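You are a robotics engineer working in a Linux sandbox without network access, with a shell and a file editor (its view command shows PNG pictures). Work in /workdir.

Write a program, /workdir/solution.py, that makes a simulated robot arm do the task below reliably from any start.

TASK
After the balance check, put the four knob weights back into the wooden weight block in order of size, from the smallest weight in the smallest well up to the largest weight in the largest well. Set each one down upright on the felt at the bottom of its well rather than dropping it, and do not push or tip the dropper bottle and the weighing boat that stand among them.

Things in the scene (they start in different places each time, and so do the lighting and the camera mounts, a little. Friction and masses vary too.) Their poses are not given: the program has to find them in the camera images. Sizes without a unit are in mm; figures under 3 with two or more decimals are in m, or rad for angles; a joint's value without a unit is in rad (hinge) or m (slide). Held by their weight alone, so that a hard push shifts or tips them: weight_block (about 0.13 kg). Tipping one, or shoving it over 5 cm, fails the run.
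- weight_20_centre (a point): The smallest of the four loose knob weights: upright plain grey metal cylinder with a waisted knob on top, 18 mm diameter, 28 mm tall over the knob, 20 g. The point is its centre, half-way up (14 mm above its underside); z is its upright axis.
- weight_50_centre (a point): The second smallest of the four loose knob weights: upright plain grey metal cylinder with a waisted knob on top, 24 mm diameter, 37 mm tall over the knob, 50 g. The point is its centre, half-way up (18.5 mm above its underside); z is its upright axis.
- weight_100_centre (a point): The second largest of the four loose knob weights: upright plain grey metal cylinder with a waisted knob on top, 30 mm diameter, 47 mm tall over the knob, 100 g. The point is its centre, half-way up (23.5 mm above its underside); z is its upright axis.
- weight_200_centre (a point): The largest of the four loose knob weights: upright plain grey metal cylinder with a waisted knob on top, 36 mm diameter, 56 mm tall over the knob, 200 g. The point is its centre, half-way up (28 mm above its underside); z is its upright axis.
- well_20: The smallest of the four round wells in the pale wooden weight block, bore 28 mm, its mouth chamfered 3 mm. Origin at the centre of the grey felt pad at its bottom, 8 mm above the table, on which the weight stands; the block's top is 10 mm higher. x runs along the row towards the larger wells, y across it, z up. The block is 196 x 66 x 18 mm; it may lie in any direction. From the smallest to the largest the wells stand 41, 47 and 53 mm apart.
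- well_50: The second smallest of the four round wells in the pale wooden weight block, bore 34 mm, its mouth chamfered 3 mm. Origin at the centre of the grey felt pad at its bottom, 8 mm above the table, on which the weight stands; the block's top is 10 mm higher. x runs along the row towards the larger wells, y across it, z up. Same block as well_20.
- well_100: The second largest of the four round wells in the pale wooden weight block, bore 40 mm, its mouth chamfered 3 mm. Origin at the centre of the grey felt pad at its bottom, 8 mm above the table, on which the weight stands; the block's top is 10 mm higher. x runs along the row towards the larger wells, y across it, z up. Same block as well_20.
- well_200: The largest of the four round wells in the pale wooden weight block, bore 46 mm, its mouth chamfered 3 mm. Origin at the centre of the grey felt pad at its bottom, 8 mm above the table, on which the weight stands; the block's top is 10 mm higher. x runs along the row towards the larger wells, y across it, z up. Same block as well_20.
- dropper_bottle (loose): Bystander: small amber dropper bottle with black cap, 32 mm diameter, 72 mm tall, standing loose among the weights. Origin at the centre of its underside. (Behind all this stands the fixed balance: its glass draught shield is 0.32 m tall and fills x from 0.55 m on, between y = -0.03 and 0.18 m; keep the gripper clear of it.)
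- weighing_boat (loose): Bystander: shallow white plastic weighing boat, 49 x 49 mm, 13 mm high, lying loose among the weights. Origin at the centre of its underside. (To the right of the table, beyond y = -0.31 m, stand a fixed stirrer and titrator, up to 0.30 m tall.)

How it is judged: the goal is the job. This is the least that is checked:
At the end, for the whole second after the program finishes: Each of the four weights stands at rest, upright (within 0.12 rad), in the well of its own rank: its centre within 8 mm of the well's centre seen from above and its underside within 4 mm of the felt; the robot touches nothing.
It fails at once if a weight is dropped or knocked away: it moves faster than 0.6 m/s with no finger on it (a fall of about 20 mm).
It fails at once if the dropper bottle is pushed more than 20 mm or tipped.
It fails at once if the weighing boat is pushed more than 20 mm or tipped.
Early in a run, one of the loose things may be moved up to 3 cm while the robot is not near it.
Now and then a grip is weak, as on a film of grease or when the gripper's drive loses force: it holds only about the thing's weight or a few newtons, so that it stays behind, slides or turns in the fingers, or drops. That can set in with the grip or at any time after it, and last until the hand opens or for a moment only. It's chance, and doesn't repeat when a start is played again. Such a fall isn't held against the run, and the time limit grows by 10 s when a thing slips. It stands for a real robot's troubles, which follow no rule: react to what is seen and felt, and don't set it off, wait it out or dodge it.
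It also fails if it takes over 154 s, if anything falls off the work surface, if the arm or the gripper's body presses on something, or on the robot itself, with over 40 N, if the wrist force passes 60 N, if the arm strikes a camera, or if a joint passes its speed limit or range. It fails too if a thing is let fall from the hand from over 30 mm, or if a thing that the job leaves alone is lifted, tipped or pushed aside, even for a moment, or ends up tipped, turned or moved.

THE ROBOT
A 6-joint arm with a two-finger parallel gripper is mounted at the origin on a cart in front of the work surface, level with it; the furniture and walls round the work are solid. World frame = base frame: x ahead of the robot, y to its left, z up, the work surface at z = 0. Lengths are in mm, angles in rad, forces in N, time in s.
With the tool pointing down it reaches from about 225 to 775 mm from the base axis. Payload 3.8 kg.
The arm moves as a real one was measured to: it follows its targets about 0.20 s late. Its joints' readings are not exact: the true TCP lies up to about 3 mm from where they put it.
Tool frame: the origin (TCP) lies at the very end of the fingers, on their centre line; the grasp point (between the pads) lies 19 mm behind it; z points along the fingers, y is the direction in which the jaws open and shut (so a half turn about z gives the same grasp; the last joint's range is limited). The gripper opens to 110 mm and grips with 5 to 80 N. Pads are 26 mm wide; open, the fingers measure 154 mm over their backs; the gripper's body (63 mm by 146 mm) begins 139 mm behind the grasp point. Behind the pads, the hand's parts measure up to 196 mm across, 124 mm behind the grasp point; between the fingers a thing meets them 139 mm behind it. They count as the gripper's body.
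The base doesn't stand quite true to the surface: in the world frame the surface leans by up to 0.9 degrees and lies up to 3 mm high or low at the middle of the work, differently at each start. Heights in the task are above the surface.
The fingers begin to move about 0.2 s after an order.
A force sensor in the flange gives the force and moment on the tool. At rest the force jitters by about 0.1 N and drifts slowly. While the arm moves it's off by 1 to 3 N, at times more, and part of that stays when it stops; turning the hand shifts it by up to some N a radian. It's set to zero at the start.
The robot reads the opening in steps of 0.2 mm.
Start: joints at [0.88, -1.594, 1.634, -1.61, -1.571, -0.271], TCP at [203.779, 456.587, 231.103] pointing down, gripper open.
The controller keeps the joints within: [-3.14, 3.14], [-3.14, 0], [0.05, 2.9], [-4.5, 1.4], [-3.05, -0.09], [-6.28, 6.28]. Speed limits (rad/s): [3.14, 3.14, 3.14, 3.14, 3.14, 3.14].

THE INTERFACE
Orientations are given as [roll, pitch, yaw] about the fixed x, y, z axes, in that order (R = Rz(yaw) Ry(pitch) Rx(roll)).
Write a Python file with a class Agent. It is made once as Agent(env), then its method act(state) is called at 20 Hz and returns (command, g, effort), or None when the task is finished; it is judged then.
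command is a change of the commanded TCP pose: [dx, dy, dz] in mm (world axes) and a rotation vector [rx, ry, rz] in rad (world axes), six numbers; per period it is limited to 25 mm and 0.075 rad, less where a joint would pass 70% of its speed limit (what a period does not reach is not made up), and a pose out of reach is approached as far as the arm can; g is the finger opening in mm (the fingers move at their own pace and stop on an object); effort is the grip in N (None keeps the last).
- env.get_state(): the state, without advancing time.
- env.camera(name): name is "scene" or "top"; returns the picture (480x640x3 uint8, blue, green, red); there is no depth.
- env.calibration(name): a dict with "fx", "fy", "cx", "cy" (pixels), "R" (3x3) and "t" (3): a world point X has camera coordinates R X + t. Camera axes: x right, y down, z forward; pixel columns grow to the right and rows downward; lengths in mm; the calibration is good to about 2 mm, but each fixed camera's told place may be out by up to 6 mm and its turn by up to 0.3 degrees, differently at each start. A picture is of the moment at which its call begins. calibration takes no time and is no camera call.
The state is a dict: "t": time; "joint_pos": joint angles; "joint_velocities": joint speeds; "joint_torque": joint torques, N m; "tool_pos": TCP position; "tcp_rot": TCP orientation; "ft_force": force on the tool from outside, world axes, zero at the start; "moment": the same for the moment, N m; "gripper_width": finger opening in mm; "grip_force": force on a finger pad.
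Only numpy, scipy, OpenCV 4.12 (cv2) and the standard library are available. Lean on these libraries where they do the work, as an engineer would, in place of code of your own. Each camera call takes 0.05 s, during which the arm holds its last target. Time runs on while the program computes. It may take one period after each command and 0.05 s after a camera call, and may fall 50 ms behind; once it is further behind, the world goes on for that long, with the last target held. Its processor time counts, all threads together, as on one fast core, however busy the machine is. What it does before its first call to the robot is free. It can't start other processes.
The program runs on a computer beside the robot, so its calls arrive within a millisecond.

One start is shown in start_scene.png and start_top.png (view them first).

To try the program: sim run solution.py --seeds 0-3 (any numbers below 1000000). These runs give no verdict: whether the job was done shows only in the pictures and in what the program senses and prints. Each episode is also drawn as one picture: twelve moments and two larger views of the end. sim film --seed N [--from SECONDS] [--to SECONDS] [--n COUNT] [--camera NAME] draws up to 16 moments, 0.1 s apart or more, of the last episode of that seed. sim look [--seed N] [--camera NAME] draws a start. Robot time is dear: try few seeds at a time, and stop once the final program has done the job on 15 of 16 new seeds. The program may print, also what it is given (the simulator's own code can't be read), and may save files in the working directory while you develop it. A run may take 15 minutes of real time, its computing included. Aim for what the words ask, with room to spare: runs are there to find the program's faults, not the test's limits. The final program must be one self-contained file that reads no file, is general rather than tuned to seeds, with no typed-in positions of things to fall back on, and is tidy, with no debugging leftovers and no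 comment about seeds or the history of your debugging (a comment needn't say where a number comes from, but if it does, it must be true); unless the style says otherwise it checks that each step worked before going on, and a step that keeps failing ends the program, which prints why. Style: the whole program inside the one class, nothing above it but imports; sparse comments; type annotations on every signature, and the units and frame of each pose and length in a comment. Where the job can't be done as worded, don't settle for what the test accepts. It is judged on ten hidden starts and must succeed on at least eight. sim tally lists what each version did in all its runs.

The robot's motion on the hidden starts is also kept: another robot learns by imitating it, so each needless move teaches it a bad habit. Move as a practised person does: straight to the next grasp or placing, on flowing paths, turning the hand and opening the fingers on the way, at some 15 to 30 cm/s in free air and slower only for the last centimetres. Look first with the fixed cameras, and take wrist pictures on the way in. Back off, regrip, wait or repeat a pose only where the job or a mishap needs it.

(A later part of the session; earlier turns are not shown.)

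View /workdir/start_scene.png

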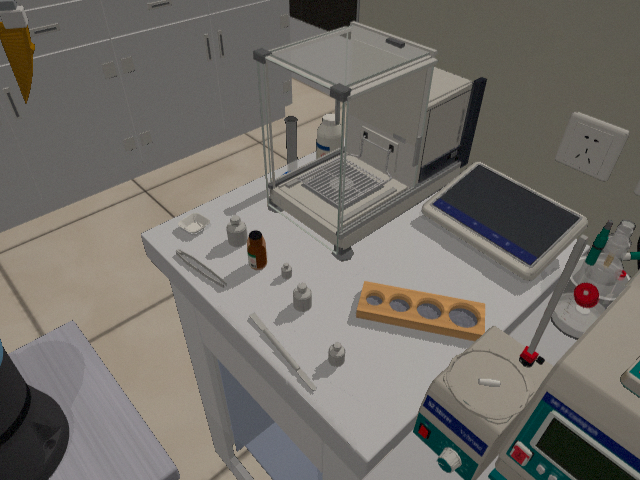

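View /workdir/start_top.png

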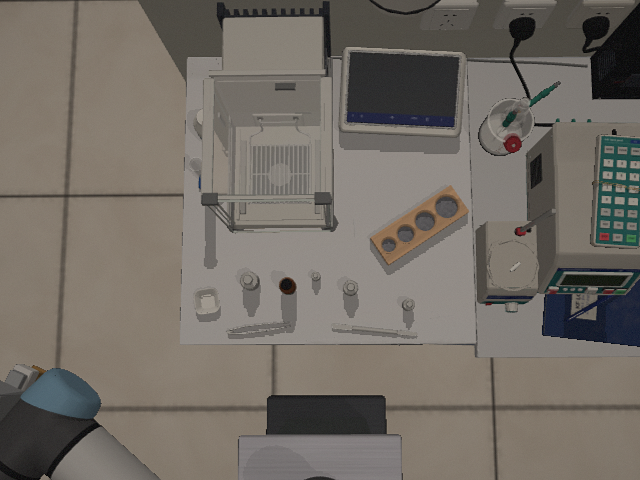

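```bash
cd /workdir; mv data/s0.pkl data/t; mv data/s1.pkl data/s0.pkl; mv data/t data/s1.pkl
cat > probe.py <<'E'
import numpy as np, cv2, pickle, os, time
from scipy.spatial.transform import Rotation as Ro
class Agent:
    def __init__(s, env):
        s.env=env; s.g=s.run(); s.log=[]; s.sh=[]
    def act(s, st):
        s.st=st
        return next(s.g,None)
    def shot(s):
        e=s.env; d={}
        for n in ('scene','top'):
            d['st'+n]=e.get_state(); d[n]=e.camera(n); d['c'+n]=e.calibration(n)
        s.sh.append(d)
    def run(s):
        p=np.r_[s.st['tool_pos'],s.st['tcp_rot'][2]]
        s.shot()
        for q,g in [([300,330,170,-1.9],60),([380,220,130,-1.57],60),([420,100,100,-1.57],60),([420,100,100,-2.36],60),([420,-100,100,-2.36],110),([420,-100,100,-2.36],30),([420,-100,100,-3.14],60),([420,-100,100,-1.57],0),([420,-100,100,-.78],60),([560,-190,100,-1.57],60),([560,-190,100,-2.6],50),([380,-200,100,-2.6],50)]:
            q=np.array(q,float); n=int(max(np.linalg.norm(q[:3]-p[:3])/8,abs(q[3]-p[3])/.04,10)); p0=p.copy()
            for i in range(1,n+15):
                u=min(i/n,1); r=p0+(q-p0)*(3*u*u-2*u**3); d=r-p; p=r
                s.log.append((s.st,p,g))
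                yield np.r_[d[:3],0,0,d[3]],g,20
            s.shot()
        pickle.dump((s.sh,s.log),open('/workdir/data/probe.pkl','wb'))
E
sim run probe.py --seeds 4; mv data/probe.pkl data/probe4.pkl
python3 - <<'E'
import pickle,cv2,numpy as np
sh,log=pickle.load(open('data/probe4.pkl','rb'))
for n in('scene','top'):
    T=[d[n] for d in sh[1:]]
    cv2.imwrite(f'pics/p{n}.png',np.vstack([np.hstack(T[i:i+3]) for i in range(0,12,3)]))
np.set_printoptions(precision=2,suppress=True,linewidth=200)
for st,p,g in log[:70]: print(round(st['t'],2),p,st['tool_pos'],st['tcp_rot'],st['ft_force'],g,round(st['gripper_width'],1))
E
```

View /workdir/pics/pscene.png

View /workdir/pics/ptop.png

```text
seed 4: ran (23.65 s, 0.05 s of it while the program computed)
  peaks (forces smoothed over 0.04 s; joint_speed as a share of its limit): {'wrist_N': 1.12, 'joint_speed': 0.38}
seed 4 drawn, picture: /workdir/pics/film_25_4.png
1 run
0.0 [204.41 455.75 230.7   -1.99] [203.78 456.58 231.1 ] [-3.14 -0.   -1.99] [0. 0. 0.] 60 110.5
0.15 [206.23 453.36 229.54  -1.99] [203.78 456.59 231.1 ] [-3.14  0.   -1.99] [ 0.07 -0.02  0.15] 60 110.5
0.2 [209.11 449.57 227.72  -1.99] [203.86 456.51 231.07] [-3.14  0.   -1.99] [-0.12  0.09 -0.01] 60 110.5
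0.25 [212.92 444.56 225.29  -1.98] [204.17 456.12 230.88] [ 3.14  0.   -1.99] [-0.38  0.46  0.58] 60 110.5
0.3 [217.55 438.47 222.36  -1.98] [204.98 455.07 230.36] [ 3.14  0.   -1.99] [0.01 0.23 0.6 ] 60 110.5
0.35 [222.86 431.49 218.99  -1.97] [206.49 453.09 229.39] [ 3.14  0.   -1.99] [-0.58  0.97  0.34] 60 101.4
0.4 [228.73 423.77 215.26  -1.97] [208.82 450.12 227.97] [ 3.14  0.   -1.99] [-0.77  1.41  0.56] 60 84.5
0.45 [235.03 415.47 211.25  -1.96] [211.97 446.07 226.02] [ 3.14  0.   -1.98] [-0.38  1.85  0.71] 60 69.1
0.5 [241.65 406.76 207.05  -1.95] [215.9  441.03 223.58] [ 3.14  0.   -1.98] [-0.06  1.35  0.5 ] 60 63.1
0.55 [248.46 397.81 202.73  -1.95] [220.53 435.06 220.7 ] [ 3.14  0.   -1.97] [-1.03  1.08 -0.37] 60 61.0
0.6 [255.32 388.77 198.37  -1.94] [225.8  428.3  217.44] [ 3.14  0.   -1.97] [0.28 0.77 0.3 ] 60 60.4
0.65 [262.13 379.82 194.05  -1.94] [231.57 420.86 213.84] [ 3.14  0.   -1.96] [0.06 0.98 0.43] 60 60.2
0.7 [268.75 371.11 189.85  -1.93] [237.73 412.9  209.99] [-3.14  0.   -1.96] [-0.33  0.62  0.15] 60 60.0
0.75 [275.05 362.82 185.84  -1.92] [244.15 404.57 205.96] [-3.14  0.   -1.95] [-0.16  1.13  0.17] 60 60.0
0.8 [280.92 355.1  182.11  -1.92] [250.71 396.02 201.82] [-3.14  0.   -1.95] [0.9  0.49 0.98] 60 60.0
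0.85 [286.23 348.11 178.74  -1.91] [257.3  387.41 197.66] [-3.14  0.   -1.94] [0.23 1.32 0.04] 60 60.0
0.9 [290.86 342.03 175.81  -1.91] [263.76 378.91 193.54] [-3.14 -0.   -1.93] [ 1.71  0.78 -0.32] 60 60.0
0.95 [294.67 337.01 173.38  -1.91] [269.99 370.68 189.57] [-3.14 -0.   -1.93] [ 0.85  0.09 -0.83] 60 60.0
1.0 [297.55 333.23 171.56  -1.9 ] [275.87 362.88 185.79] [-3.14 -0.   -1.92] [ 0.77  0.19 -0.46] 60 60.0
1.05 [299.37 330.83 170.4   -1.9 ] [281.26 355.66 182.3 ] [-3.14 -0.   -1.92] [1.07 0.57 0.53] 60 60.0
1.1 [300.  330.  170.   -1.9] [286.06 349.2  179.19] [ 3.14 -0.   -1.91] [ 1.03 -0.07  0.4 ] 60 60.0
1.15 [300.  330.  170.   -1.9] [290.13 343.66 176.52] [ 3.14 -0.   -1.91] [ 0.78 -0.13  0.32] 60 60.0
1.2 [300.  330.  170.   -1.9] [293.37 339.2  174.37] [ 3.14 -0.   -1.91] [ 1.02 -0.55 -0.71] 60 60.0
1.25 [300.  330.  170.   -1.9] [295.73 335.94 172.81] [ 3.14 -0.   -1.9 ] [ 1.09 -0.26 -0.02] 60 60.0
1.3 [300.  330.  170.   -1.9] [297.36 333.75 171.82] [ 3.14 -0.   -1.9 ] [0.76 0.12 0.36] 60 60.0
1.35 [300.  330.  170.   -1.9] [298.36 332.32 171.11] [ 3.14 -0.   -1.9 ] [ 0.69 -0.12  0.12] 60 60.0
1.4 [300.  330.  170.   -1.9] [298.99 331.41 170.68] [ 3.14 -0.   -1.9 ] [0.75 0.23 0.22] 60 60.0
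1.45 [300.  330.  170.   -1.9] [299.38 330.86 170.41] [ 3.14 -0.   -1.9 ] [1.01 0.07 0.36] 60 60.0
1.5 [300.  330.  170.   -1.9] [299.62 330.53 170.25] [ 3.14 -0.   -1.9 ] [0.52 0.14 0.36] 60 60.0
1.55 [300.  330.  170.   -1.9] [299.77 330.32 170.16] [ 3.14 -0.   -1.9 ] [0.27 0.26 0.4 ] 60 60.0
1.6 [300.  330.  170.   -1.9] [299.86 330.19 170.09] [ 3.14 -0.   -1.9 ] [0.03 0.29 0.51] 60 60.0
1.65 [300.  330.  170.   -1.9] [299.91 330.12 170.06] [ 3.14 -0.   -1.9 ] [ 0.09 -0.08  0.41] 60 60.0
1.7 [300.  330.  170.   -1.9] [299.95 330.07 170.04] [-3.14  0.   -1.9 ] [ 0.19 -0.01  0.11] 60 60.0
1.75 [300.  330.  170.   -1.9] [299.98 330.05 170.03] [-3.14  0.   -1.9 ] [ 0.33 -0.08  0.32] 60 60.0
1.8 [300.  330.  170.   -1.9] [299.98 330.03 170.01] [ 3.14 -0.   -1.9 ] [ 0.25 -0.1   0.41] 60 60.0
1.85 [300.8 328.9 169.6  -1.9] [299.99 330.02 170.01] [ 3.14  0.   -1.9 ] [0.16 0.08 0.25] 60 60.0
2.0 [303.06 325.79 168.47  -1.89] [300.   330.01 170.01] [-3.14  0.   -1.9 ] [0.14 0.17 0.26] 60 60.0
2.05 [306.59 320.93 166.7   -1.87] [300.08 329.91 169.97] [ 3.14  0.   -1.9 ] [-0.07  0.46  0.48] 60 60.0
2.1 [311.2  314.6  164.4   -1.85] [300.48 329.39 169.79] [-3.14  0.   -1.9 ] [-0.24  0.41  0.63] 60 60.0
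2.15 [316.69 307.05 161.65  -1.83] [301.51 328.02 169.3 ] [-3.14  0.   -1.89] [-0.67  1.64  0.5 ] 60 60.0
2.2 [322.86 298.57 158.57  -1.81] [303.37 325.49 168.36] [-3.14  0.   -1.89] [-0.36  1.48  0.69] 60 60.0
2.25 [329.52 289.41 155.24  -1.78] [306.2  321.7  166.97] [-3.14  0.   -1.87] [-0.39  1.25  0.22] 60 60.0
2.3 [336.47 279.85 151.76  -1.75] [309.99 316.65 165.14] [-3.14  0.   -1.86] [-0.48  1.09  0.2 ] 60 60.0
2.35 [343.53 270.15 148.24  -1.72] [314.64 310.44 162.87] [-3.14  0.   -1.84] [0.88 0.77 0.02] 60 60.0
2.4 [350.48 260.59 144.76  -1.69] [320.02 303.23 160.21] [-3.14  0.   -1.82] [ 0.48  0.41 -0.44] 60 60.0
2.45 [357.14 251.43 141.43  -1.66] [325.98 295.23 157.28] [-3.14  0.   -1.79] [0.5  0.02 0.85] 60 60.0
2.5 [363.31 242.95 138.35  -1.64] [332.35 286.64 154.14] [-3.14  0.   -1.77] [ 0.92 -0.32 -0.3 ] 60 60.0
2.55 [368.8  235.4  135.6   -1.62] [338.92 277.74 150.87] [-3.14  0.   -1.74] [ 0.28 -0.51  0.04] 60 60.0
2.6 [373.41 229.07 133.3   -1.6 ] [345.51 268.74 147.58] [-3.14  0.   -1.71] [ 0.21 -0.33  0.18] 60 60.0
2.65 [376.94 224.21 131.53  -1.58] [351.94 259.91 144.35] [-3.14 -0.   -1.69] [ 0.86 -0.55  0.98] 60 60.0
2.7 [379.2  221.1  130.4   -1.57] [357.99 251.51 141.3 ] [-3.14 -0.   -1.66] [ 1.37 -0.68 -0.36] 60 60.0
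2.75 [380.   220.   130.    -1.57] [363.5  243.81 138.51] [ 3.14 -0.   -1.64] [ 1.27 -0.8   0.23] 60 60.0
2.8 [380.   220.   130.    -1.57] [368.25 237.07 136.06] [ 3.14 -0.   -1.62] [ 1.28 -1.2   0.01] 60 60.0
2.85 [380.   220.   130.    -1.57] [372.13 231.58 134.14] [ 3.14 -0.   -1.61] [ 1.81 -0.84 -0.33] 60 60.0
2.9 [380.   220.   130.    -1.57] [374.88 227.49 132.61] [ 3.14 -0.   -1.59] [ 1.68 -0.88  0.34] 60 60.0
2.95 [380.   220.   130.    -1.57] [376.77 224.71 131.62] [ 3.14 -0.   -1.59] [ 1.45 -0.4  -0.21] 60 60.0
3.0 [380.   220.   130.    -1.57] [378.   222.92 131.  ] [ 3.14 -0.   -1.58] [ 1.31 -0.71 -0.32] 60 60.0
3.05 [380.   220.   130.    -1.57] [378.77 221.79 130.61] [ 3.14 -0.   -1.58] [ 0.9  -0.88 -0.29] 60 60.0
3.1 [380.   220.   130.    -1.57] [379.25 221.09 130.37] [ 3.14 -0.   -1.57] [ 0.89 -0.71  0.21] 60 60.0
3.15 [380.   220.   130.    -1.57] [379.54 220.66 130.22] [ 3.14 -0.   -1.57] [ 0.93 -0.29  0.46] 60 60.0
3.2 [380.   220.   130.    -1.57] [379.72 220.4  130.13] [ 3.14 -0.   -1.57] [ 1.04 -0.47  0.16] 60 60.0
3.25 [380.   220.   130.    -1.57] [379.84 220.24 130.09] [ 3.14 -0.   -1.57] [ 0.95 -0.19  0.09] 60 60.0
3.3 [380.   220.   130.    -1.57] [379.9  220.15 130.05] [ 3.14 -0.   -1.57] [ 1.14 -0.35  0.61] 60 60.0
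3.35 [380.   220.   130.    -1.57] [379.93 220.09 130.03] [ 3.14 -0.   -1.57] [1.2  0.06 0.51] 60 60.0
3.4 [380.   220.   130.    -1.57] [379.96 220.06 130.02] [ 3.14 -0.   -1.57] [ 1.33 -0.37  0.27] 60 60.0
3.45 [380.   220.   130.    -1.57] [379.98 220.04 130.02] [-3.14  0.   -1.57] [ 1.5  -0.48  0.42] 60 60.0
3.5 [380.45 218.65 129.66  -1.57] [379.98 220.02 130.01] [ 3.14 -0.   -1.57] [ 1.46 -0.37  0.34] 60 60.0
3.65 [381.72 214.84 128.71  -1.57] [380.   220.   130.01] [-3.14 -0.   -1.57] [ 1.32 -0.37  0.25] 60 60.0
3.7 [383.69 208.93 127.23  -1.57] [380.04 219.88 129.97] [-3.14  0.   -1.57] [ 1.18 -0.04  0.52] 60 60.0
3.75 [386.25 201.25 125.31  -1.57] [380.28 219.24 129.82] [-3.14  0.   -1.57] [1.05 0.45 0.79] 60 60.0
```

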